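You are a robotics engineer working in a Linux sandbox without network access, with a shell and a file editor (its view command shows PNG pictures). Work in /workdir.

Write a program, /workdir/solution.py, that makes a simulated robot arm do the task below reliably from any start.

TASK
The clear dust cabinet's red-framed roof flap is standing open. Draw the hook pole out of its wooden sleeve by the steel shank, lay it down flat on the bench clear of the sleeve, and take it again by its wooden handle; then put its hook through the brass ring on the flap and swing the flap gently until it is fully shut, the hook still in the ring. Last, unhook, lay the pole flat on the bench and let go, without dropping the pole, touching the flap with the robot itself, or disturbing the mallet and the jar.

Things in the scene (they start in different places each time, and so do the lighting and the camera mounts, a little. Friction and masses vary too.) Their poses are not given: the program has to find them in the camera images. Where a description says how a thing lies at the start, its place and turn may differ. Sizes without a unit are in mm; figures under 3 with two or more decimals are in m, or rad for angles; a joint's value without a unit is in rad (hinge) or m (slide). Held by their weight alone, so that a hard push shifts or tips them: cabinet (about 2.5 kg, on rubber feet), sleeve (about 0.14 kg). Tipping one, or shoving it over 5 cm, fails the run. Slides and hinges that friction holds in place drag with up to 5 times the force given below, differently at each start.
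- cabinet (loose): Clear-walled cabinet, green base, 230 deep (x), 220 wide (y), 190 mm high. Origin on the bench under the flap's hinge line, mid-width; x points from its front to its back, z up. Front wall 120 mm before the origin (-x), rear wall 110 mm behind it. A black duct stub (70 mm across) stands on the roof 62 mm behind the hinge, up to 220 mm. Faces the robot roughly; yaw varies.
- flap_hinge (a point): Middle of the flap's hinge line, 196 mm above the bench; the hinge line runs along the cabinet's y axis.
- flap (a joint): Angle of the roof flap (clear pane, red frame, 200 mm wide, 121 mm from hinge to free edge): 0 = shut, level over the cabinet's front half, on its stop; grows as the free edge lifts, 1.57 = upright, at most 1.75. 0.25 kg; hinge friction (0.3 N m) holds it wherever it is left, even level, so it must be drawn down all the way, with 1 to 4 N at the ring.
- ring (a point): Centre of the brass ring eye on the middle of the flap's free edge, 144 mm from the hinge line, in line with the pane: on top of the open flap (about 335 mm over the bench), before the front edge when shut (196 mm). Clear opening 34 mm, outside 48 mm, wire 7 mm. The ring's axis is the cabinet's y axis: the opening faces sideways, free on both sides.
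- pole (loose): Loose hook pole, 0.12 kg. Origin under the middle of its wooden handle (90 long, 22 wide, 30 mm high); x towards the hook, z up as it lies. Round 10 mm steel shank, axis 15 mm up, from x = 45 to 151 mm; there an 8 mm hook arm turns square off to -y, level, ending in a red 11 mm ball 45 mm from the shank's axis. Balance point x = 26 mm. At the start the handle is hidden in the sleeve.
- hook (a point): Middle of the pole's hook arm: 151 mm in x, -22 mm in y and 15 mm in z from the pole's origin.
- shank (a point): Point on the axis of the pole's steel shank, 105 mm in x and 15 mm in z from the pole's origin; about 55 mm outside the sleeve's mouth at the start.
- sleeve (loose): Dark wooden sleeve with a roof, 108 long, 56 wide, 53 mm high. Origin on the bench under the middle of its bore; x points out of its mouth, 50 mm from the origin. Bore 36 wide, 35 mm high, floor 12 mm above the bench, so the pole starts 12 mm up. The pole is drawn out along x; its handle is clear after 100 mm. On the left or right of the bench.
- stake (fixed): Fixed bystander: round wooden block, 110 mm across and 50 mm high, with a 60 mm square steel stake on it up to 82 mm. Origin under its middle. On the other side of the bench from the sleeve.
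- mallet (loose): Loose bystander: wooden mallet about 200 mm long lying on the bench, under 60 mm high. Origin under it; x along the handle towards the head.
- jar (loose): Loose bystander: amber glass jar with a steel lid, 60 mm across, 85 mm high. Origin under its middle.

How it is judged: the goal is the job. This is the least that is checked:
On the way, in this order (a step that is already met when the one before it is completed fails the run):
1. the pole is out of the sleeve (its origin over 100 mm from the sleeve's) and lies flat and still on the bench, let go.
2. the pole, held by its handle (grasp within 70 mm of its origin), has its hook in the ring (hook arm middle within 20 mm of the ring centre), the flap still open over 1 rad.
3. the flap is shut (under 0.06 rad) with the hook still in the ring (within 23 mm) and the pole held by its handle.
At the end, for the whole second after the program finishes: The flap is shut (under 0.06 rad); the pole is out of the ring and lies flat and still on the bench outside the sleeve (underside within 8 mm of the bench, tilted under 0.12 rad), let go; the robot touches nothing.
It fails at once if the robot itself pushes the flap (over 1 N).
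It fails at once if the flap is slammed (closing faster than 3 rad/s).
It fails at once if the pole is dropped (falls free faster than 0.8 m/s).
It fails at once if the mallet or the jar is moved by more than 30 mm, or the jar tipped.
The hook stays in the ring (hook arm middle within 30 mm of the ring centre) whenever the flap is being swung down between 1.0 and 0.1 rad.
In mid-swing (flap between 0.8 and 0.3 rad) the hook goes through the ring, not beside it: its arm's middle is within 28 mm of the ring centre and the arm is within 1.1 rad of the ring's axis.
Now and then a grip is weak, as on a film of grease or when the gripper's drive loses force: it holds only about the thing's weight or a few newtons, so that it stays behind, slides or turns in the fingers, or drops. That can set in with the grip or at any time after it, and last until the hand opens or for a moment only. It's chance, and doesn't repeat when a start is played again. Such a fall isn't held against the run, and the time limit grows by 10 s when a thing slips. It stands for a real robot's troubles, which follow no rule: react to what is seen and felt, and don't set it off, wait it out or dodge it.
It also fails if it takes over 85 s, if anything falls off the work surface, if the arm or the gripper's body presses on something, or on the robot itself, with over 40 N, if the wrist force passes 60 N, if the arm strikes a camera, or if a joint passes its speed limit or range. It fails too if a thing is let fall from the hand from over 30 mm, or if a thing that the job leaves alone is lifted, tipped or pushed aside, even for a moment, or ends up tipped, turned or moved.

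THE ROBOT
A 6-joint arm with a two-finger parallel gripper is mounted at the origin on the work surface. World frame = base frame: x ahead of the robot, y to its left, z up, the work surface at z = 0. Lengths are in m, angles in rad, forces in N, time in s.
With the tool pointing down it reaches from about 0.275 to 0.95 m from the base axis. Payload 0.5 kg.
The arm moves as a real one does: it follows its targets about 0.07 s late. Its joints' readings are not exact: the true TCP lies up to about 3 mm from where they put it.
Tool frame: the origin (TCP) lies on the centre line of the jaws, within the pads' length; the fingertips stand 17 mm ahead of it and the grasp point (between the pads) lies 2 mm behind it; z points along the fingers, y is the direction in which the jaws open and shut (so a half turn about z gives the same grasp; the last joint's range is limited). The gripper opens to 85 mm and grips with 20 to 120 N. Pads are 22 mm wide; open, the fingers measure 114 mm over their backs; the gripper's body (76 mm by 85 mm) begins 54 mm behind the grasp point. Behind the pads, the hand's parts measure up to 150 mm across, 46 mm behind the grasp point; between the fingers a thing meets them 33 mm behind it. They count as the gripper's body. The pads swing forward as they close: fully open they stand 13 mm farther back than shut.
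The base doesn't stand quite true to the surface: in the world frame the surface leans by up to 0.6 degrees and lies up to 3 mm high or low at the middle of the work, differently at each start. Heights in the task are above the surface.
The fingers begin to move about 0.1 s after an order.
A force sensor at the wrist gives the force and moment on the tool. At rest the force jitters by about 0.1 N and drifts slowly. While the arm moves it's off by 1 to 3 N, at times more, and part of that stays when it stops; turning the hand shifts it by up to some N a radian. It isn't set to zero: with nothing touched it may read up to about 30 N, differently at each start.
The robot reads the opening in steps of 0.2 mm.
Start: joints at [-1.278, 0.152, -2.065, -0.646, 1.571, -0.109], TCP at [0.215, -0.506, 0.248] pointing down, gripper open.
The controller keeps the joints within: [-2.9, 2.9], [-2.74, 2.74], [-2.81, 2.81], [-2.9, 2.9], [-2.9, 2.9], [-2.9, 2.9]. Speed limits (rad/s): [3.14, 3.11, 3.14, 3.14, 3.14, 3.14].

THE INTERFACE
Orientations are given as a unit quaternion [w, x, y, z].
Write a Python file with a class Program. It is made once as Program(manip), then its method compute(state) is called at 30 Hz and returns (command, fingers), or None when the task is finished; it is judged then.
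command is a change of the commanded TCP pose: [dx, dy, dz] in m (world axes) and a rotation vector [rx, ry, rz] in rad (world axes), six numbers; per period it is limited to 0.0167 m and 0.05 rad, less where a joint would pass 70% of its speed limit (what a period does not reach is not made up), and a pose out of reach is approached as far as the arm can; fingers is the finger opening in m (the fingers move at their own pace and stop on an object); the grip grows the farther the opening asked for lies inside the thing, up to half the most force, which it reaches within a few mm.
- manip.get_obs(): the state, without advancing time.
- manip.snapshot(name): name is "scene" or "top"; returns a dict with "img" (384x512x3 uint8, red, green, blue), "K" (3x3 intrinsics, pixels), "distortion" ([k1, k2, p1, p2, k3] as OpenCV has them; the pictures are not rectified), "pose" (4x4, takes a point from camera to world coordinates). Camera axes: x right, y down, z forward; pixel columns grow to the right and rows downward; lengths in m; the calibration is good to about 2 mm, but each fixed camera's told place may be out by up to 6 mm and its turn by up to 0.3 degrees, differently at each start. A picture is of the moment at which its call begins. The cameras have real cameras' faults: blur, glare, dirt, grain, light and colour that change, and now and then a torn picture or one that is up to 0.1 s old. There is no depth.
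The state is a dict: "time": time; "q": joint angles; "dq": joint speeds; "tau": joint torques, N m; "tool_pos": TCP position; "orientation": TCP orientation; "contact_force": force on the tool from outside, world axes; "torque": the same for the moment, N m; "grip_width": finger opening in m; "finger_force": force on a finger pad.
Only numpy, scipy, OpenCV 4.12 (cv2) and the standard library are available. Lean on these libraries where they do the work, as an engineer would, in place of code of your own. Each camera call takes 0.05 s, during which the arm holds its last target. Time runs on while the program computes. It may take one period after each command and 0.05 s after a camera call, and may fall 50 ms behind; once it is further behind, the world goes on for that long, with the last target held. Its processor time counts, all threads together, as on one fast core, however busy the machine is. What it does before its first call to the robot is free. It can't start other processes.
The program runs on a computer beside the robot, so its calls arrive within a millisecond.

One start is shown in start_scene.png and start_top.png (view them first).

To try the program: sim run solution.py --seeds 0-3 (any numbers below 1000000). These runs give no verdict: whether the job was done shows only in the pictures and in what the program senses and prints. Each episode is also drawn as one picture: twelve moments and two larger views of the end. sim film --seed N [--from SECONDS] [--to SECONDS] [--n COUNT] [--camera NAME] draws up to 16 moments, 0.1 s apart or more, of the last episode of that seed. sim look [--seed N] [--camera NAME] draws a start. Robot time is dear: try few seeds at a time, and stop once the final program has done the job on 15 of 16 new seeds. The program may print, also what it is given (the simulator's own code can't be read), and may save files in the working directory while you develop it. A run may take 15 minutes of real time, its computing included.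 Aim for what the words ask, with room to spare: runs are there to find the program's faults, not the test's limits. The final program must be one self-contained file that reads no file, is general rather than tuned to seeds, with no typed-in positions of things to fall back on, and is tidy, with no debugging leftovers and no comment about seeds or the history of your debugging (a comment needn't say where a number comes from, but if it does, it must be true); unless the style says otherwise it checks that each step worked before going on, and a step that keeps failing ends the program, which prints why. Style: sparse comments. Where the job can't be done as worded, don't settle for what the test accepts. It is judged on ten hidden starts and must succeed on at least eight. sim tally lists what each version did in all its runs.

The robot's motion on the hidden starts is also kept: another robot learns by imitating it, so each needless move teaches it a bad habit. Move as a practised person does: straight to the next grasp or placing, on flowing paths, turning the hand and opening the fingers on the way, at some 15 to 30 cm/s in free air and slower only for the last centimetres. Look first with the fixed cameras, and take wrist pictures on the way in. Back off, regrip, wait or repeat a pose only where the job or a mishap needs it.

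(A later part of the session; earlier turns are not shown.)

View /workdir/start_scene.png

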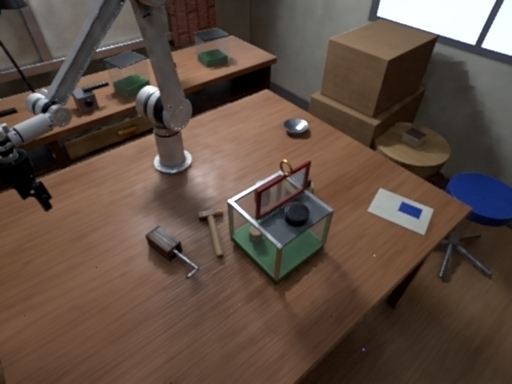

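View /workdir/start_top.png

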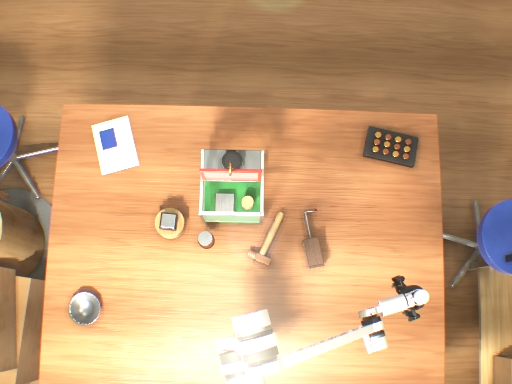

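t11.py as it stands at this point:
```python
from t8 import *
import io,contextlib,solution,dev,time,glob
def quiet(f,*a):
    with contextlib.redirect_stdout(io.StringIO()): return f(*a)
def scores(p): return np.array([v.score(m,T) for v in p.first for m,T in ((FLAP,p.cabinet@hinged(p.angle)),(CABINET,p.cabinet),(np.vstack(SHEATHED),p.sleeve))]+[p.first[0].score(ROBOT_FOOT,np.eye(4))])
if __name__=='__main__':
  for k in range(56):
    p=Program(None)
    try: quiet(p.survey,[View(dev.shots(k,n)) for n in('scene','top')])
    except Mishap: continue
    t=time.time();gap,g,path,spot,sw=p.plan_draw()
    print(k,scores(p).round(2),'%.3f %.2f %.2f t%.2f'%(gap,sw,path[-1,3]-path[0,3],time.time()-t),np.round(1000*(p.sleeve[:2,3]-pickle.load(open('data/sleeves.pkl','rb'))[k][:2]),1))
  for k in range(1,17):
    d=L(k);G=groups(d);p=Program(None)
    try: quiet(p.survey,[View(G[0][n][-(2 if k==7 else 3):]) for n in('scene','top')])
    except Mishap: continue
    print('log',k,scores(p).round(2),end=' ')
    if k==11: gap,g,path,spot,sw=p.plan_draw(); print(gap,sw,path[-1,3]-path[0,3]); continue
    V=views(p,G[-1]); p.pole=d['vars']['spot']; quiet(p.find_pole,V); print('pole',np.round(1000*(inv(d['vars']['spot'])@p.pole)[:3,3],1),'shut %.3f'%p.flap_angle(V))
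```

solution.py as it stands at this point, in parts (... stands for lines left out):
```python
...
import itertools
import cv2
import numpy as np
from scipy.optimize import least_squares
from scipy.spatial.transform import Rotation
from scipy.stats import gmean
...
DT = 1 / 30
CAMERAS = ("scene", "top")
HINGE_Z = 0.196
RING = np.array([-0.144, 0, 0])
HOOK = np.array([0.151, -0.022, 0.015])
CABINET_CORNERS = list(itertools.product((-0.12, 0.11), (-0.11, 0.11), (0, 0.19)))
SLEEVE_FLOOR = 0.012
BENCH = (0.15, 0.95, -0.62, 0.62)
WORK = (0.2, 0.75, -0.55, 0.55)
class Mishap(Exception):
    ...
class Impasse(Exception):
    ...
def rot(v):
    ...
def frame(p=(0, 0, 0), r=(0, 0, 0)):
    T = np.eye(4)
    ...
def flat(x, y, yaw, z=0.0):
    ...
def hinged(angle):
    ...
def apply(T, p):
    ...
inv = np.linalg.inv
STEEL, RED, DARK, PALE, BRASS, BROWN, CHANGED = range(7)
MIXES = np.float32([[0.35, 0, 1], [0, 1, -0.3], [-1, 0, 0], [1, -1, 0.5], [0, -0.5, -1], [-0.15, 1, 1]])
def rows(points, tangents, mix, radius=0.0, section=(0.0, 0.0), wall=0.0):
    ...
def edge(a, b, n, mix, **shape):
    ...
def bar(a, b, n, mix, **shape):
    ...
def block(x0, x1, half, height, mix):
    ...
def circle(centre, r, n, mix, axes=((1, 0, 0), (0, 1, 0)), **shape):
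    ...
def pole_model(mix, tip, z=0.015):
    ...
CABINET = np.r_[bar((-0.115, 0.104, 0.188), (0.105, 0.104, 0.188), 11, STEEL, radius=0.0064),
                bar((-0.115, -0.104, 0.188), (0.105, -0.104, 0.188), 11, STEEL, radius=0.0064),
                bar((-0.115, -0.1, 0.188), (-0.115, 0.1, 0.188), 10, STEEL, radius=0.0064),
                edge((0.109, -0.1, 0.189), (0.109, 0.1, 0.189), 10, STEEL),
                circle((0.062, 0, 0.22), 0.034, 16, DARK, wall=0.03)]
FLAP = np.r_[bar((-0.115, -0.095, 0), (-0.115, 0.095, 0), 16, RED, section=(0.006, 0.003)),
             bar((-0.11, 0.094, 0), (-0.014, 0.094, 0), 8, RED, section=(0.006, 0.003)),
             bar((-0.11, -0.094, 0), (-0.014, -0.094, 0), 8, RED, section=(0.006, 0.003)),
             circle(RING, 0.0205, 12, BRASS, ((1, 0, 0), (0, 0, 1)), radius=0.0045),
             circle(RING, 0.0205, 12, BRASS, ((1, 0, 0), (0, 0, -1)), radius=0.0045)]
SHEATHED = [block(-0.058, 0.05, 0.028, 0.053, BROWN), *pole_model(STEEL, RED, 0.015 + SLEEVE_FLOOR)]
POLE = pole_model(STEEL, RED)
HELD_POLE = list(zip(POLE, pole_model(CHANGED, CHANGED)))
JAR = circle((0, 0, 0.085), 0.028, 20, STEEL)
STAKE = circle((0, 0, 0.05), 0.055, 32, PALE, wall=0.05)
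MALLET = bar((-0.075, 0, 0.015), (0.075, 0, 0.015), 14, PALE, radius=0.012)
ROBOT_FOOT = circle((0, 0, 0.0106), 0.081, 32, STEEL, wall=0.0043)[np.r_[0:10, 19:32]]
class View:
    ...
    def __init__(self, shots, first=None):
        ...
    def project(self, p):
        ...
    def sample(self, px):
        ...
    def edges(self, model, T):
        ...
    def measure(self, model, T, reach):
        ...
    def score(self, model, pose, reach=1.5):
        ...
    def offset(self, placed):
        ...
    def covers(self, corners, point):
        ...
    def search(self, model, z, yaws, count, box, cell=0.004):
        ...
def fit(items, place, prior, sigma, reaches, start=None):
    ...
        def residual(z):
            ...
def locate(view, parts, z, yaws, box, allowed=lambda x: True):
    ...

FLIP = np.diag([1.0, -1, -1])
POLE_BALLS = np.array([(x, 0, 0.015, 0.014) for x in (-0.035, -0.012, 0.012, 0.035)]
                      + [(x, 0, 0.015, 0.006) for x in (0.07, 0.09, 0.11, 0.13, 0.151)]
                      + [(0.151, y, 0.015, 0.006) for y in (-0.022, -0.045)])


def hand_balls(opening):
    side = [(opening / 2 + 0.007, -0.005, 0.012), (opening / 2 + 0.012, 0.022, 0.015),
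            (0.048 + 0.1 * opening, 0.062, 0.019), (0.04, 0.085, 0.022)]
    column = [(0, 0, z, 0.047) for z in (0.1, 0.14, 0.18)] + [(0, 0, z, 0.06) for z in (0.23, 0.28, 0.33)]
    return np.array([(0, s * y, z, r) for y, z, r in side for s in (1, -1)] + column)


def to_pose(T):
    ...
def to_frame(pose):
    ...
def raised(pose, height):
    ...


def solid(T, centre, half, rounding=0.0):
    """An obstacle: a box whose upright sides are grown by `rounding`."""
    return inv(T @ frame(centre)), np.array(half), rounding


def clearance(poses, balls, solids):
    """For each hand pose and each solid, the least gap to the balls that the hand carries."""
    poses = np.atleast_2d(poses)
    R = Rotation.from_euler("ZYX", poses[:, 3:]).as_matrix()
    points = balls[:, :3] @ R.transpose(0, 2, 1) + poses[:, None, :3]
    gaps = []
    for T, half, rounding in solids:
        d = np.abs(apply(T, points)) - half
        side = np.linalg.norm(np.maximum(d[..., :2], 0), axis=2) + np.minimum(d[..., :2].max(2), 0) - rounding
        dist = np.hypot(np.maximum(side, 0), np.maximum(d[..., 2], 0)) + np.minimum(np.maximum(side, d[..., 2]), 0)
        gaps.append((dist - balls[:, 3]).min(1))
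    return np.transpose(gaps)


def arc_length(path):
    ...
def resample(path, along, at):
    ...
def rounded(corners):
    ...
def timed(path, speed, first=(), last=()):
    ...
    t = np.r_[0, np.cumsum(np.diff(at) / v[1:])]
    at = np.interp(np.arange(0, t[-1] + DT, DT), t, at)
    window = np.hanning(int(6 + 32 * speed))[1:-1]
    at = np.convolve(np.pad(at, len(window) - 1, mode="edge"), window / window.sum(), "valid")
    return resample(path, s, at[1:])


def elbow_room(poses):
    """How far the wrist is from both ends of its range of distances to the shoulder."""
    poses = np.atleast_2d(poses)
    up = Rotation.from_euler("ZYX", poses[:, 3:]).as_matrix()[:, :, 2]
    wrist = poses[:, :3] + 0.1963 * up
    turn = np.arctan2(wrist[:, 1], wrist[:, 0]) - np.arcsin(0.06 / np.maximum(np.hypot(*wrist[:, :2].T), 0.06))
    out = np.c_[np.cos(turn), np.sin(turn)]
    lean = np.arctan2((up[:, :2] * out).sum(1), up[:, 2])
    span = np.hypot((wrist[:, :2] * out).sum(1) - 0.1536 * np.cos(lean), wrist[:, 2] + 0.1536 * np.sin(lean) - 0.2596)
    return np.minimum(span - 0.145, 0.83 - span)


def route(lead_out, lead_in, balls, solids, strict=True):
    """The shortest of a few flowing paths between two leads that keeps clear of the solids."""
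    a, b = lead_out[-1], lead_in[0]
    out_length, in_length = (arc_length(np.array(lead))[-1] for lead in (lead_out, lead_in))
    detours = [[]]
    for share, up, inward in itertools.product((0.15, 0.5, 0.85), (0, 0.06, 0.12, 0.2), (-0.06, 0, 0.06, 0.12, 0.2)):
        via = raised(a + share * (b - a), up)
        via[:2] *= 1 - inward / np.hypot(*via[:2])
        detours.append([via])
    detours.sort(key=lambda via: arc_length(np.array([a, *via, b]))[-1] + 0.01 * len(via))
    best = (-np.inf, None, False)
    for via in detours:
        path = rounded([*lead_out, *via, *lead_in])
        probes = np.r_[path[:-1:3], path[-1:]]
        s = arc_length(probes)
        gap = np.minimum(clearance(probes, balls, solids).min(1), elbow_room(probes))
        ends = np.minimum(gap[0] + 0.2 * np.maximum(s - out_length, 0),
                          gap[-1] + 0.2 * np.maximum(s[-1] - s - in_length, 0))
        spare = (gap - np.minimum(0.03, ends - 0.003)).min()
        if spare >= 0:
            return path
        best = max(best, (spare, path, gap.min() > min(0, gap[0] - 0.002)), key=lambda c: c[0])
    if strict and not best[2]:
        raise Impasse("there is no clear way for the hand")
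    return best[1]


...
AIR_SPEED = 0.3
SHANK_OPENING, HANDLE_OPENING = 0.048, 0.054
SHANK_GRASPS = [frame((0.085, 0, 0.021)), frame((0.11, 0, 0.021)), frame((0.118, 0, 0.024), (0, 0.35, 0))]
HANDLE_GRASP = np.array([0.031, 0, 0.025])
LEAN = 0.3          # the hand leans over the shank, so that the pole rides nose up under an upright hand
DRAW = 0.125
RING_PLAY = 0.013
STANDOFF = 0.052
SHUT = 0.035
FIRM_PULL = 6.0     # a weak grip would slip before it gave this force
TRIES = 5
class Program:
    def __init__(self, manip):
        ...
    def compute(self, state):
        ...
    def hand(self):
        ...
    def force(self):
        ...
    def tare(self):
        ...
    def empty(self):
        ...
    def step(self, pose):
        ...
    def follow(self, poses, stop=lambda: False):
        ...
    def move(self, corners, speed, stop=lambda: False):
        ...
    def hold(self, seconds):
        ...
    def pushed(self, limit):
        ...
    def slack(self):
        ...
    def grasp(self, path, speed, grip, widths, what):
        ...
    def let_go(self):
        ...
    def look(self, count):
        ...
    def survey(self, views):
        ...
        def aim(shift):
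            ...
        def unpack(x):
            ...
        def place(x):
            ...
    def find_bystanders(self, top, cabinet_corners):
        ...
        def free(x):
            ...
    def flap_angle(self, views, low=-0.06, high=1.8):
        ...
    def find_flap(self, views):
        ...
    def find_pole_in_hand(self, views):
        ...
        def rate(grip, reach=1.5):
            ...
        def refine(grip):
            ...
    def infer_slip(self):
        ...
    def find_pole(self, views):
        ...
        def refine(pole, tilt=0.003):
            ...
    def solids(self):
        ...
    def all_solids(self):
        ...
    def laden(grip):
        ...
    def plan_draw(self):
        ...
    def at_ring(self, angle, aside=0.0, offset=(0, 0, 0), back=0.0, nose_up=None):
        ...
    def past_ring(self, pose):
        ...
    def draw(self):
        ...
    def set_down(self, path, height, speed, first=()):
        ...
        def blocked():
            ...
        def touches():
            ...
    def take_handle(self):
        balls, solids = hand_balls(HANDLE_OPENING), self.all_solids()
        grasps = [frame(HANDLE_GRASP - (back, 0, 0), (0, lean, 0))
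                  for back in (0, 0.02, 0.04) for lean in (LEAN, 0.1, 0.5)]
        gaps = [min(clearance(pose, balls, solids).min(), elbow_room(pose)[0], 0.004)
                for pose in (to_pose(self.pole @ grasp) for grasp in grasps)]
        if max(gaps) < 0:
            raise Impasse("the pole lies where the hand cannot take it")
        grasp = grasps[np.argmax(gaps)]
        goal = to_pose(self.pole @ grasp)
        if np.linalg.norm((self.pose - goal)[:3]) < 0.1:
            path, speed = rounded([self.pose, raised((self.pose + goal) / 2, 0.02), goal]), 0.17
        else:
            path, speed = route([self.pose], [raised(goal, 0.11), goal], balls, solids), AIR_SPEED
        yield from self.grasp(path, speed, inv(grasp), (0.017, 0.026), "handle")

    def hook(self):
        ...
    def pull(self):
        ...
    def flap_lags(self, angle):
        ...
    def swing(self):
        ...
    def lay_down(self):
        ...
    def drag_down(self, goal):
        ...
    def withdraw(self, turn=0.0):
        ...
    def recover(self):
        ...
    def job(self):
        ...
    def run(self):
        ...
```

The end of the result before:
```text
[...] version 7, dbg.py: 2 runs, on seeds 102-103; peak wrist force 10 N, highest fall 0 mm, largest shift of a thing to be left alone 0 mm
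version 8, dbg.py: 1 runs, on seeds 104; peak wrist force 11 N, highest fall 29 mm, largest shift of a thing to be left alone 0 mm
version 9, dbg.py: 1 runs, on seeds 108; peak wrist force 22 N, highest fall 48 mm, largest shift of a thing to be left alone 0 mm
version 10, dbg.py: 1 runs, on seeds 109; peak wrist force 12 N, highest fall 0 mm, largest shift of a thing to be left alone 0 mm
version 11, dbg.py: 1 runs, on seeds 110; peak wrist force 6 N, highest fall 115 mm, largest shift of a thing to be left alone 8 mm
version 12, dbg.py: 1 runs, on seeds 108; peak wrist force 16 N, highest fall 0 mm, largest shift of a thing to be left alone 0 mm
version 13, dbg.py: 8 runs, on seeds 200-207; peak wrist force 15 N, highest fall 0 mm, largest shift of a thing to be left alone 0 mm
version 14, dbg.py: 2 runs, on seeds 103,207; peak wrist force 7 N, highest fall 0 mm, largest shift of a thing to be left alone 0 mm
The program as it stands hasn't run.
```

```bash
cd /workdir && cat > t17.py <<'E'
from t11 import *
P=pickle.load(open('ps.pkl','rb'))
p=Program(None); quiet(p.survey,[View(dev.shots(0,n)) for n in('scene','top')]); top=p.first[1]; sh=dev.shots(0,'top')
im=cv2.undistort(sh[0]['img'],top.K,sh[0]['distortion'])[...,::-1].copy(); im=cv2.resize(im,None,fx=2,fy=2)
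px=lambda Q:np.round(2*top.project(apply(top.cam,Q))).astype(np.int32)
for k,v in P.items():
    p=Program(None); vars(p).update(v)
    gap,grasp,path,spot,sw=p.plan_draw()
    cv2.polylines(im,[px(apply(spot,[(-.045,0,.015),(.151,0,.015),(.151,-.045,.015)]))],False,(0,0,0))
cv2.imwrite('pics/m.png',im)
E
export OMP_NUM_THREADS=1 OPENBLAS_NUM_THREADS=1; python t17.py
```

View /workdir/pics/m.png

View /workdir/pics/p.png

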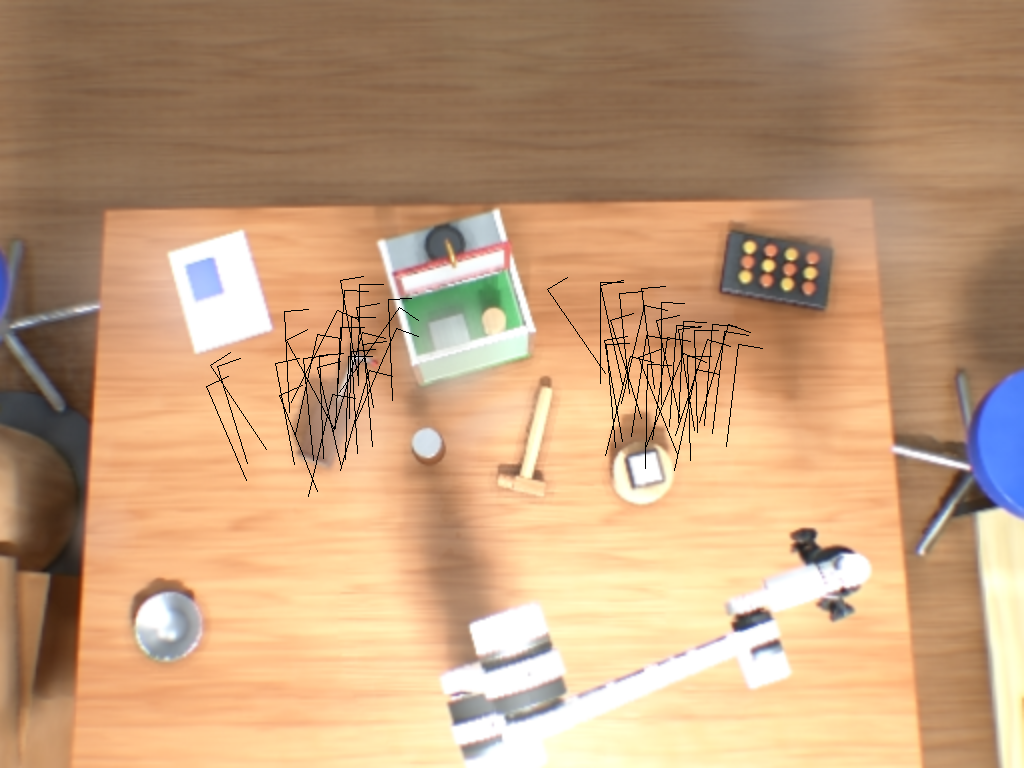

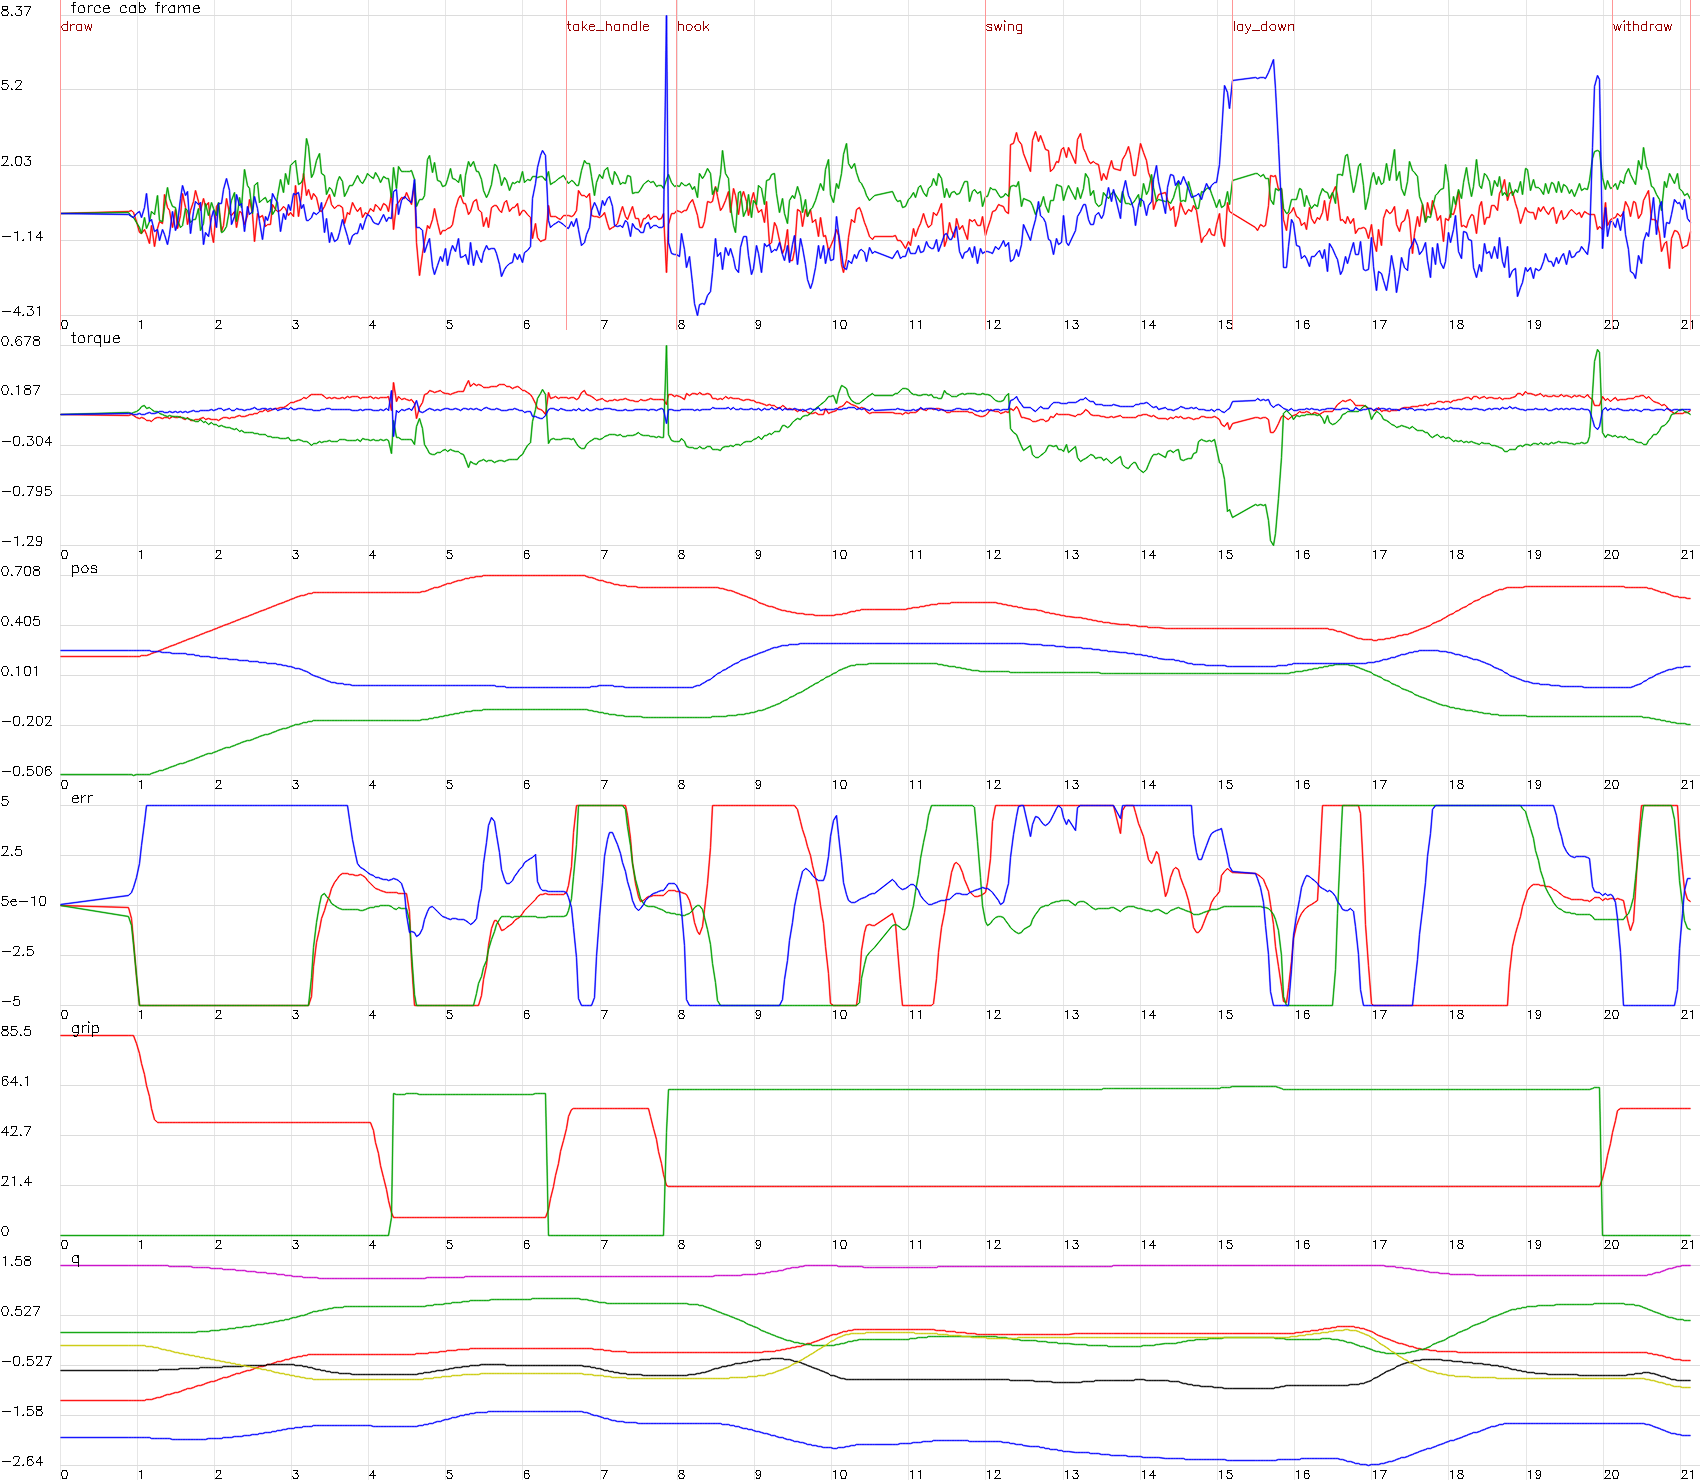

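```bash
cd /workdir && sim run solution.py --seeds 300-303
```

```text
seed 300: stopped at 7.33 s: the arm or the gripper's body pressed on something with over 40 N (arm forearm on cabinet_c6) (7.33 s, 0.39 s of it while the program computed)
  peaks (forces smoothed over 0.04 s; joint_speed as a share of its limit): {'wrist_N': 1.94, 'joint_speed': 0.21}
seed 301: ran (22.08 s, 0.38 s of it while the program computed)
  peaks (forces smoothed over 0.04 s; joint_speed as a share of its limit): {'wrist_N': 10.47, 'joint_speed': 0.27}
  printed:
    done: the flap is shut and the pole lies on the bench
seed 302: ran (20.76 s, 0.47 s of it while the program computed)
  peaks (forces smoothed over 0.04 s; joint_speed as a share of its limit): {'wrist_N': 8.64, 'joint_speed': 0.24}
  printed:
    done: the flap is shut and the pole lies on the bench
seed 303: ran (21.56 s, 0.39 s of it while the program computed)
  peaks (forces smoothed over 0.04 s; joint_speed as a share of its limit): {'wrist_N': 9.36, 'joint_speed': 0.29}
  printed:
    done: the flap is shut and the pole lies on the bench
seed 300 drawn, picture: /workdir/pics/film_94_300.png
seed 301 drawn, picture: /workdir/pics/film_94_301.png
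seed 302 drawn, picture: /workdir/pics/film_94_302.png
seed 303 drawn, picture: /workdir/pics/film_94_303.png
4 run
```

View /workdir/pics/film_94_300.png

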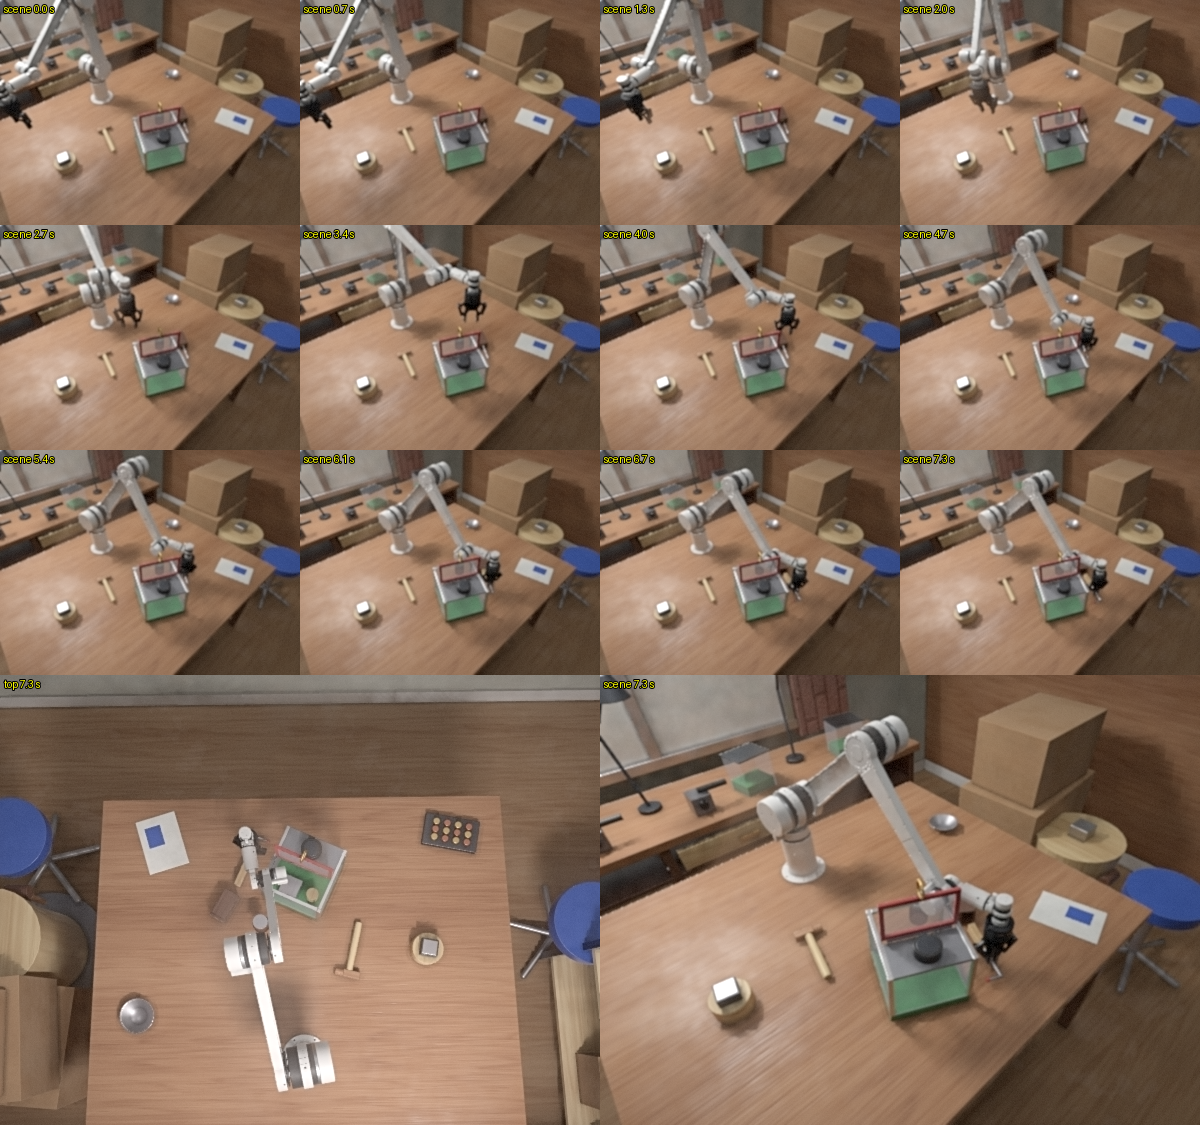

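```bash
cd /workdir && ls *.py; grep -l "0.1536\|0.2596\|least_squares" *.py; cat t8.py dev.py shots.py | head -90
```

```bash
cd /workdir && sim film --seed 300 --from 6.2 --to 7.33 --n 4 --camera top; sim look --help | head -20
```

```text
dbg.py
dev.py
grab.py
kin.py
mont.py
plot.py
shots.py
solution.py
solution_v7.py
solution_v8_prints.py
t1.py
t10.py
t11.py
t12.py
t13.py
t14.py
t15.py
t16.py
t17.py
t2.py
t3.py
t4.py
t5.py
t6.py
t7.py
t8.py
t9.py
trailer.py
v1.py
vis.py
dbg.py
solution.py
solution_v7.py
solution_v8_prints.py
v1.py
vis.py
import sys
from plot import *
import solution
np.set_printoptions(precision=3,suppress=True,linewidth=200)
def groups(d):
    last=-9; G=[]
    for n,s,st in d['shots']:
        if st['time']-last>.12: G.append({'st':st})
        last=st['time']; G[-1].setdefault(n,[]).append(s)
    return G
def prog(k):
    d=L(k); G=groups(d); p=Program(None); p.survey([View(G[0][n]) for n in('scene','top')]); return p,G
def views(p,g): return [View(g[n],f) for n,f in zip(('scene','top'),p.first)]
if __name__=='__main__':
  tiles=[]
  for k,t in ((0,13.4),(1,14.2),(2,25.7),(3,15.5)):
    p,G=prog(k); g=min((g for g in G if 'top' in g),key=lambda g:abs(g['st']['time']-t)); V=views(p,g)
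    print(k,g['st']['time'],p.flap_angle(V),[p.flap_angle([v],-.1,.3) for v in V])
    col=[]
    for v,n in zip(V,('scene','top')):
        im=cv2.undistort(np.mean([s['img'] for s in g[n]],0).astype(np.uint8),v.K,g[n][0]['distortion'])[...,::-1]
        T=v.cam@p.cabinet@hinged(0); c=v.project(apply(T,(-.08,0,0))); f=5.5 if n=='scene' else 7
        im=cv2.warpAffine(im,np.array([[f,0,280-f*c[0]],[0,f,280-f*c[1]]]),(560,560),flags=cv2.INTER_CUBIC)
        for q in v.edges(FLAP,T)[0]: cv2.circle(im,tuple(np.round((q-c)*f+280).astype(int)),1,(255,255,0),-1)
        col.append(im)
    tiles.append(np.vstack(col))
  cv2.imwrite('pics/z.png',np.hstack(tiles))
import pickle,cv2,numpy as np
def load(k): return pickle.load(open('/workdir/data/g%03d.pkl'%k,'rb'))
def shots(k,n): return [s for m,s in load(k)['shots'] if m==n]
def avg(k,n): return np.mean([s['img'] for s in shots(k,n)],0).astype(np.float32)
def zoom(im,c,r,f): 
    x,y=c; return cv2.resize(np.clip(im[y-r:y+r,x-r:x+r,::-1],0,255).astype(np.uint8),None,fx=f,fy=f,interpolation=cv2.INTER_CUBIC)
import sys
from plot import *
tiles=[]
for k in map(int,sys.argv[1:]):
  d=L(k); v=d['vars']; last=-9; groups=[]
  for n,s,st in d['shots']:
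    if st['time']-last>.3: groups.append({})
    last=st['time']; groups[-1].setdefault(n,[]).append((s,st))
  for g in groups[1:]:
    col=[]
    for n in ('scene','top'):
        if n not in g: col.append(np.zeros((480,480,3),np.uint8)); continue
        s,st=g[n][0]; V=View([s]); V.cam=v['cams'][n]; im=cv2.undistort(s['img'],V.K,s['distortion'])[...,::-1]
        H=frame(st['tool_pos']); H[:3,:3]=Rotation.from_quat(st['orientation'],scalar_first=True).as_matrix()@FLIP
        c=V.project(apply(V.cam@H,(.07,0,0))); r=80 if n=='scene' else 60; f=240/r
        im=cv2.warpAffine(im,np.array([[f,0,240-f*c[0]],[0,f,240-f*c[1]]]),(480,480),flags=cv2.INTER_CUBIC)
        for p in V.edges(np.vstack(POLE)[::3],V.cam@H@inv(frame(HANDLE_GRASP,(0,LEAN,0))))[0]: cv2.circle(im,tuple(np.round((p-c)*f+240).astype(int)),1,(255,255,0),-1)
        cv2.putText(im,'%d t=%.1f'%(k,st['time']),(5,20),0,.7,(255,255,255),2); col.append(im)
    tiles.append(np.vstack(col))
while len(tiles)%4: tiles.append(0*tiles[0])
cv2.imwrite('pics/s.png',np.vstack([np.hstack(tiles[i:i+4]) for i in range(0,len(tiles),4)]))
```

```text
picture: /workdir/pics/part_2_300.png
usage: sim look [-h] [--seed SEED] [--camera CAMERA]

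options:
  -h, --help       show this help message and exit
  --seed SEED
  --camera CAMERA
```

```bash
cd /workdir && cat kin.py; grep -n "def L" -A3 plot.py
```

View /workdir/pics/part_2_300.png

```text
from plot import *
np.set_printoptions(precision=4,suppress=True,linewidth=200)
S=L(0)['st']; q=np.array([s['q'] for s in S]); p=np.array([s['tool_pos'] for s in S])
R=Rotation.from_quat([s['orientation'] for s in S],scalar_first=True).as_matrix()
c,s=np.cos(q[:,0]),np.sin(q[:,0]); er=np.c_[c,s,0*c]; et=np.c_[-s,c,0*c]; ez=np.array([0,0,1.])+0*er
d=lambda a:er*np.sin(a)[:,None]+ez*np.cos(a)[:,None]
a2=q[:,1];a3=a2-q[:,2];a4=a3+q[:,3]
cols=[ez,er,et,d(a2),d(a3),d(a4),R[:,:,2]]
A=np.stack(cols,-1).reshape(-1,len(cols)); x=np.linalg.lstsq(A,p.ravel(),rcond=None)[0]; print(x,np.abs(A@x-p.ravel()).max())
print(q.min(0),q.max(0))
for i in range(315,420,3):
    s=S[i]; f=s['contact_force']-S[305]['contact_force']; m=s['torque']-S[305]['torque']; C=L(0)['vars']['cabinet'][:3,:3]
    print('%.2f'%s['time'],f@C,m@C,(m-np.cross(.17*R[i,:,2],f))@C,s['finger_force'],s['grip_width'])
3:def L(k): return pickle.load(open('/workdir/logs/r%03d.pkl'%k,'rb'))
4-def panel(t,ys,names,W=1700,H=230,marks=()):
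5-    im=np.full((H,W,3),255,np.uint8); ys=np.array(ys).T if np.ndim(ys)>1 else np.array([ys])
6-    lo,hi=ys.min(),ys.max()+1e-9
```

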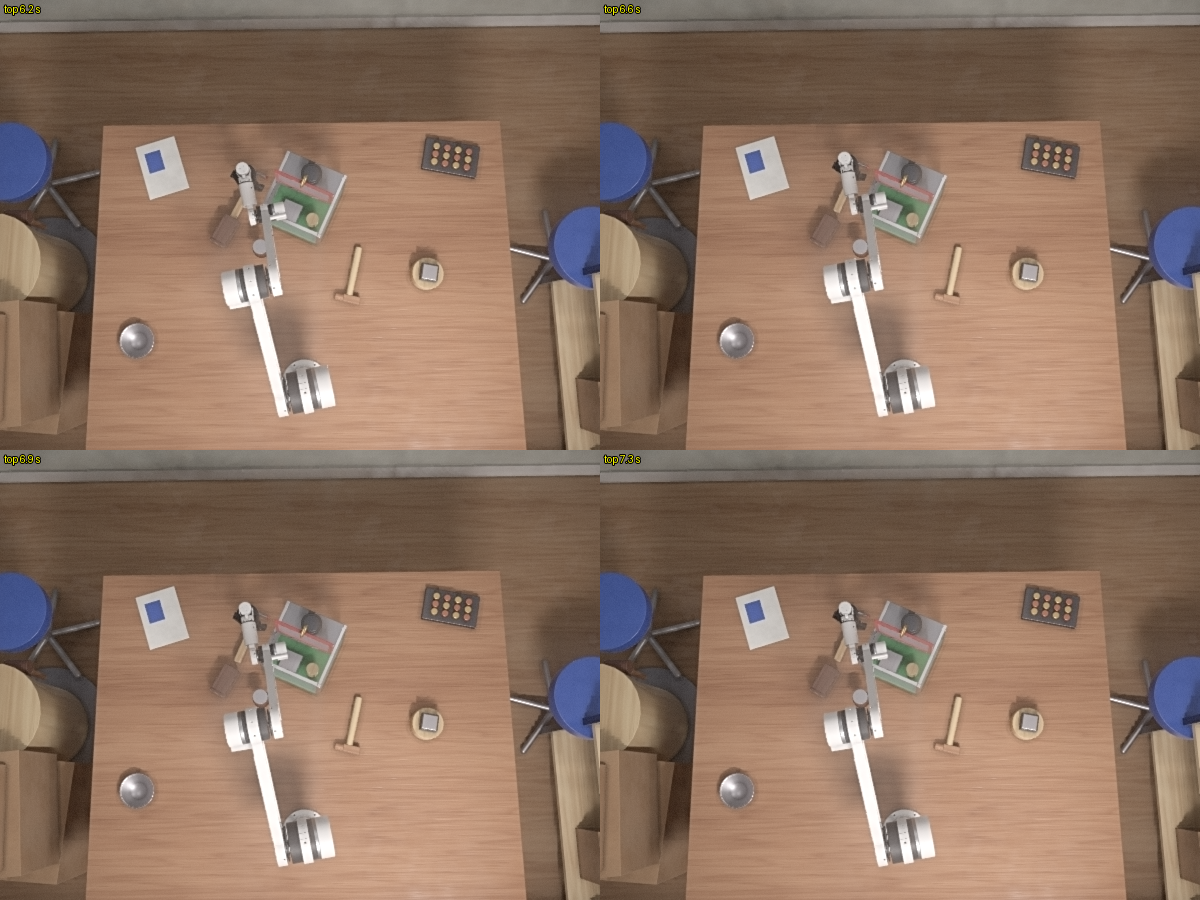

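```bash
cd /workdir && export OMP_NUM_THREADS=1 OPENBLAS_NUM_THREADS=1; python kin.py | head -2; cat > t18.py <<'E'
from t8 import *
def links(q):
    c,s=np.cos(q[0]),np.sin(q[0]); er=np.array([c,s,0]); et=np.array([-s,c,0]); ez=np.array([0,0,1.])
    d=lambda a:er*np.sin(a)+ez*np.cos(a)
    a2=q[1];a3=a2-q[2];a4=a3+q[3]
    return er,et,ez,d(a2),d(a3),d(a4)
if __name__=='__main__':
  tiles=[]
  for k,gi in ((24,1),(25,-1),(26,-1),(27,-2)):
    d=L(k); G=groups(d); g=G[gi]
    if 'top' not in g or 'scene' not in g: g=G[-1]
    st=g['st']; er,et,ez,d2,d3,d4=links(st['q'])
    up=-Rotation.from_quat(st['orientation'],scalar_first=True).as_matrix()[:,2]
    W=st['tool_pos']+.1963*up; J=W-.1536*d4
    col=[]
    for n in('scene','top'):
        s=g[n][0]; V=View([s]); V.cam=d['vars']['cams'][n]
        im=cv2.undistort(np.mean([s['img'] for s in g[n]],0).astype(np.uint8),V.K,s['distortion'])[...,::-1]
        c=V.project(apply(V.cam,J)); f=4 if n=='scene' else 5
        im=cv2.warpAffine(im,np.array([[f,0,240-f*c[0]],[0,f,240-f*c[1]]]),(480,480),flags=cv2.INTER_CUBIC)
        px=lambda P:np.round((V.project(apply(V.cam,P))-c)*f+240).astype(np.int32)
        a=np.linspace(0,6.3,30)[:,None]
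        for t,r in ((-.12,.04),(-.06,.04),(0,.04)):
            cv2.polylines(im,[px(J+t*et+r*(np.cos(a)*er+np.sin(a)*ez))],False,(255,0,0))
        cv2.polylines(im,[px(np.array([st['tool_pos'],W,J,J-.06*et,J-.06*et-.3*d3]))],False,(0,0,255))
        cv2.polylines(im,[px(np.array([W,W+.1*up]))],False,(0,255,0))
        col.append(im)
    tiles.append(np.vstack(col))
  cv2.imwrite('pics/z.png',np.hstack(tiles))
E
python t18.py
```

View /workdir/pics/z.png

```text
[0.2596 0.     0.06   0.4367 0.4097 0.1536 0.1963] 1.5543122344752192e-15
[-1.2782 -0.3128 -2.8117 -1.527   1.5576 -0.7696] [ 0.1437  0.8533 -1.6675 -0.6453  1.6381 -0.0469]
```

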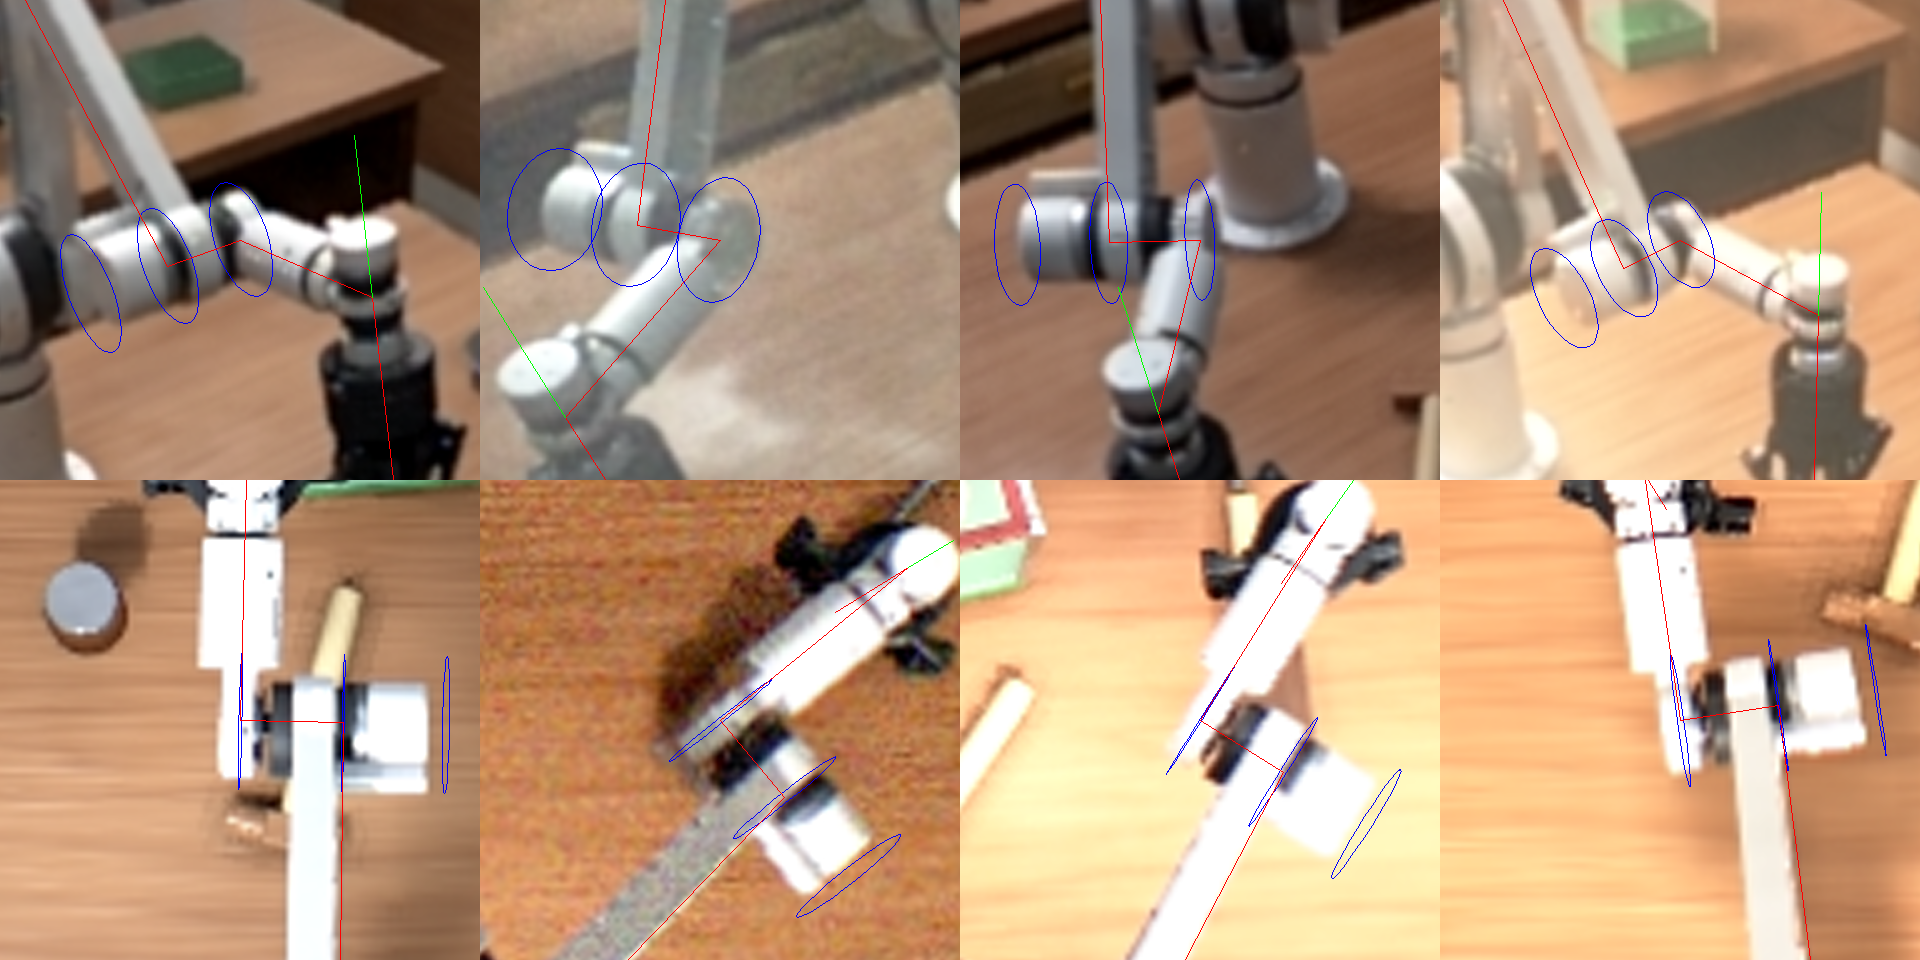

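```bash
cd /workdir && cp solution.py solution_v9.py && python - <<'E'
s=open('solution.py').read()
def r(a,b):
    global s
    assert s.count(a)==1,a
    s=s.replace(a,b)
a=s.index("def elbow_room(poses):"); b=s.index("def route(")
s=s[:a]+s[b:]
r("""    column = [(0, 0, z, 0.047) for z in (0.1, 0.14, 0.18)] + [(0, 0, z, 0.06) for z in (0.23, 0.28, 0.33)]
""","""    column = [(0, 0, z, 0.047) for z in (0.1, 0.14, 0.18, 0.22)]
""")
r("""

def hand_balls(opening):""","""
HAND, WRIST_LINK, FOREARM, UPPER_ARM, SIDE_STEP, SHOULDER_Z = 0.1963, 0.1536, 0.4097, 0.4367, 0.06, 0.2596
# Measured from joint 4: along the wrist link, to the left, up the forearm; then the radius.
ARM_BALLS = np.array([(x, 0, 0, 0.033) for x in (0, 0.04, 0.08, 0.12)]
                     + [(0, y, 0, 0.036) for y in (-0.03, -0.06, -0.085)] + [(0, -0.085, 0.04, 0.03)]
                     + [(0, -0.045, z, 0.035) for z in (0.05, 0.1, 0.15, 0.22)])


def hand_balls(opening):""")
r('''def clearance(poses, balls, solids):
    """For each hand pose and each solid, the least gap to the balls that the hand carries."""
    poses = np.atleast_2d(poses)
    R = Rotation.from_euler("ZYX", poses[:, 3:]).as_matrix()
    points = balls[:, :3] @ R.transpose(0, 2, 1) + poses[:, None, :3]
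    gaps = []
''','''def arm(wrist, up):
    """The centres of the arm's balls, and how far joint 4 is from both ends of the elbow's range."""
    turn = np.arctan2(wrist[:, 1], wrist[:, 0]) - np.arcsin(SIDE_STEP / np.maximum(np.hypot(*wrist[:, :2].T), 0.1))
    out, left = (np.c_[np.cos(a), np.sin(a), 0 * a] for a in (turn, turn + np.pi / 2))
    link = np.cross(left, up)
    link /= np.linalg.norm(link, axis=1, keepdims=True)
    joint = wrist - WRIST_LINK * link
    ahead, above = (joint * out).sum(1), joint[:, 2] - SHOULDER_Z
    span = np.hypot(ahead, above)
    corner = np.arccos(np.clip((FOREARM ** 2 + span ** 2 - UPPER_ARM ** 2) / (2 * FOREARM * span), -1, 1))
    rise = (corner - np.arctan2(above, ahead))[:, None]
    forearm = np.sin(rise) * (0, 0, 1) - np.cos(rise) * out
    centres = joint[:, None] + ARM_BALLS[:, :3] @ np.stack([link, left, forearm], axis=1)
    return centres, np.minimum(span - 0.145, 0.83 - span)


def clearance(poses, balls, solids):
    """For each hand pose: the room left to the elbow, then each solid's gap to the arm and the hand's balls."""
    poses = np.atleast_2d(poses)
    R = Rotation.from_euler("ZYX", poses[:, 3:]).as_matrix()
    centres, elbow_room = arm(poses[:, :3] + HAND * R[:, :, 2], R[:, :, 2])
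    points = np.concatenate([balls[:, :3] @ R.transpose(0, 2, 1) + poses[:, None, :3], centres], axis=1)
    radii, gaps = np.r_[balls[:, 3], ARM_BALLS[:, 3]], [elbow_room]
''')
r("gaps.append((dist - balls[:, 3]).min(1))","gaps.append((dist - radii).min(1))")
r("gap = np.minimum(clearance(probes, balls, solids).min(1), elbow_room(probes))","gap = clearance(probes, balls, solids).min(1)")
r("""        gaps = [min(clearance(pose, balls, solids).min(), elbow_room(pose)[0], 0.004)
                for pose in (to_pose(self.pole @ grasp) for grasp in grasps)]
""","""        gaps = [min(clearance(to_pose(self.pole @ grasp), balls, solids).min(), 0.004) for grasp in grasps]
""")
open('solution.py','w').write(s)
E
cat > t19.py <<'E'
from t18 import *
for k in range(1,33):
    try: d=L(k)
    except Exception: continue
    v=d['vars']
    if 'cabinet' not in v: continue
    p=Program(None); vars(p).update(v); p.bystanders=[]
    G=groups(d)
    S=d['st'][::3]; P=[];err=0
    for s in S:
        p.state=s; P.append(to_pose(p.hand()))
    P=np.array(P); R=Rotation.from_euler("ZYX",P[:,3:]).as_matrix()
    C,room=arm(P[:,:3]+HAND*R[:,:,2],R[:,:,2])
    for s,c,pp,r in zip(S,C,P,R):
        er,et,ez,d2,d3,d4=links(s['q']); J=pp[:3]+HAND*r[:,2]-.1536*d4
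        err=max(err,np.linalg.norm(c[0]-J),np.linalg.norm(c[-1]-(J-.045*et-.22*d3)))
    p.angle=1.5
    early=np.array([('swing' not in s['ph'] and 'lay_down' not in s['ph'] and 'withdraw' not in s['ph']) for s in S])
    g=clearance(P,np.array([[0,0,0,-1.]]),p.solids())[:,1:]; p.angle=0
    g0=clearance(P,np.array([[0,0,0,-1.]]),p.solids())[:,1:]; g=np.where(early[:,None],g,g0)
    i=g.min(1).argmin(); print(k,'err %.4f'%err,'arm gap %.3f'%g.min(),g[i].argmin(),S[i]['ph'],'%.1f'%S[i]['time'],'room %.3f'%room.min())
E
export OMP_NUM_THREADS=1 OPENBLAS_NUM_THREADS=1; python t19.py; cat grab.py
```

```text
1 err 0.0000 arm gap -0.006 0 job/take_handle/grasp/follow 6.7 room 0.086
2 err 0.0001 arm gap 0.101 0 job/take_handle/grasp/follow 6.7 room 0.021
3 err 0.0000 arm gap 0.130 2 job/hook/follow 9.4 room 0.059
4 err 0.0000 arm gap 0.066 0 job/draw/set_down/let_go 6.6 room 0.137
5 err 0.0000 arm gap 0.113 0 job/withdraw/follow 17.9 room 0.121
6 err 0.0000 arm gap 0.108 0 job/lay_down/set_down/follow 18.4 room 0.170
7 err 0.0000 arm gap 0.000 0 job/draw/set_down/let_go 7.4 room 0.090
8 err 0.0000 arm gap 0.002 0 job/take_handle/grasp/follow 6.1 room 0.084
9 err 0.0000 arm gap 0.062 0 job/lay_down/set_down/follow 17.8 room 0.141
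10 err 0.0000 arm gap 0.135 2 job/hook/follow 8.2 room 0.057
11 err 0.0000 arm gap 0.461 3 recover/withdraw/follow 6.0 room 0.129
12 err 0.0000 arm gap 0.143 0 job/draw/set_down/let_go 9.0 room 0.105
13 err 0.0000 arm gap 0.107 0 job/take_handle/grasp/follow 7.1 room 0.088
14 err 0.0000 arm gap 0.066 0 job/take_handle/grasp/follow 7.2 room 0.112
15 err 0.0000 arm gap 0.036 0 job/draw/set_down/follow 4.6 room 0.098
16 err 0.0000 arm gap 0.047 3 recover/withdraw/follow 14.2 room 0.065
17 err 0.0000 arm gap 0.143 0 job/take_handle/grasp/follow 5.5 room 0.097
18 err 0.0000 arm gap 0.056 0 job/draw/set_down/follow 5.6 room 0.079
19 err 0.0000 arm gap 0.056 3 recover/withdraw/follow 25.1 room 0.088
20 err 0.0000 arm gap -0.009 0 job/draw/set_down/let_go 6.8 room 0.137
21 err 0.0000 arm gap 0.145 3 job/lay_down/set_down/follow 27.7 room 0.094
22 err 0.0000 arm gap 0.029 0 job/take_handle/grasp/follow 11.9 room 0.102
23 err 0.0000 arm gap -0.009 0 job/draw/set_down/let_go 6.8 room 0.119
24 err 0.0000 arm gap 0.068 0 job/withdraw/follow 18.3 room 0.111
25 err 0.0001 arm gap 0.152 3 job/swing/hold/follow 13.9 room 0.038
26 err 0.0000 arm gap 0.063 0 job/take_handle/grasp/follow 5.7 room 0.072
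27 err 0.0000 arm gap 0.058 0 job/draw/set_down/let_go 5.9 room 0.110
28 err 0.0000 arm gap 0.147 0 job/draw/set_down/follow 5.2 room 0.158
29 err 0.0000 arm gap 0.150 3 job/lay_down/set_down/follow 14.4 room 0.145
30 err 0.0000 arm gap 0.151 3 job/lay_down/set_down/follow 16.0 room 0.057
31 err 0.0000 arm gap 0.034 0 job/take_handle/grasp/follow 7.0 room 0.071
32 err 0.0000 arm gap 0.026 2 job/draw/set_down/let_go 6.5 room 0.069
import numpy as np, pickle, time, os, glob
class Program:
    def __init__(s, m):
        s.m=m
    def compute(s, st):
        d={'st':st,'shots':[]}
        for i in range(3):
            for n in ('scene','top'):
                d['shots'].append((n,s.m.snapshot(n)))
        k=len(glob.glob('/workdir/data/g*.pkl'))
        pickle.dump(d,open('/workdir/data/g%03d.pkl'%k,'wb'))
        np.set_printoptions(precision=4,suppress=True)
        print(k)
        return None
```

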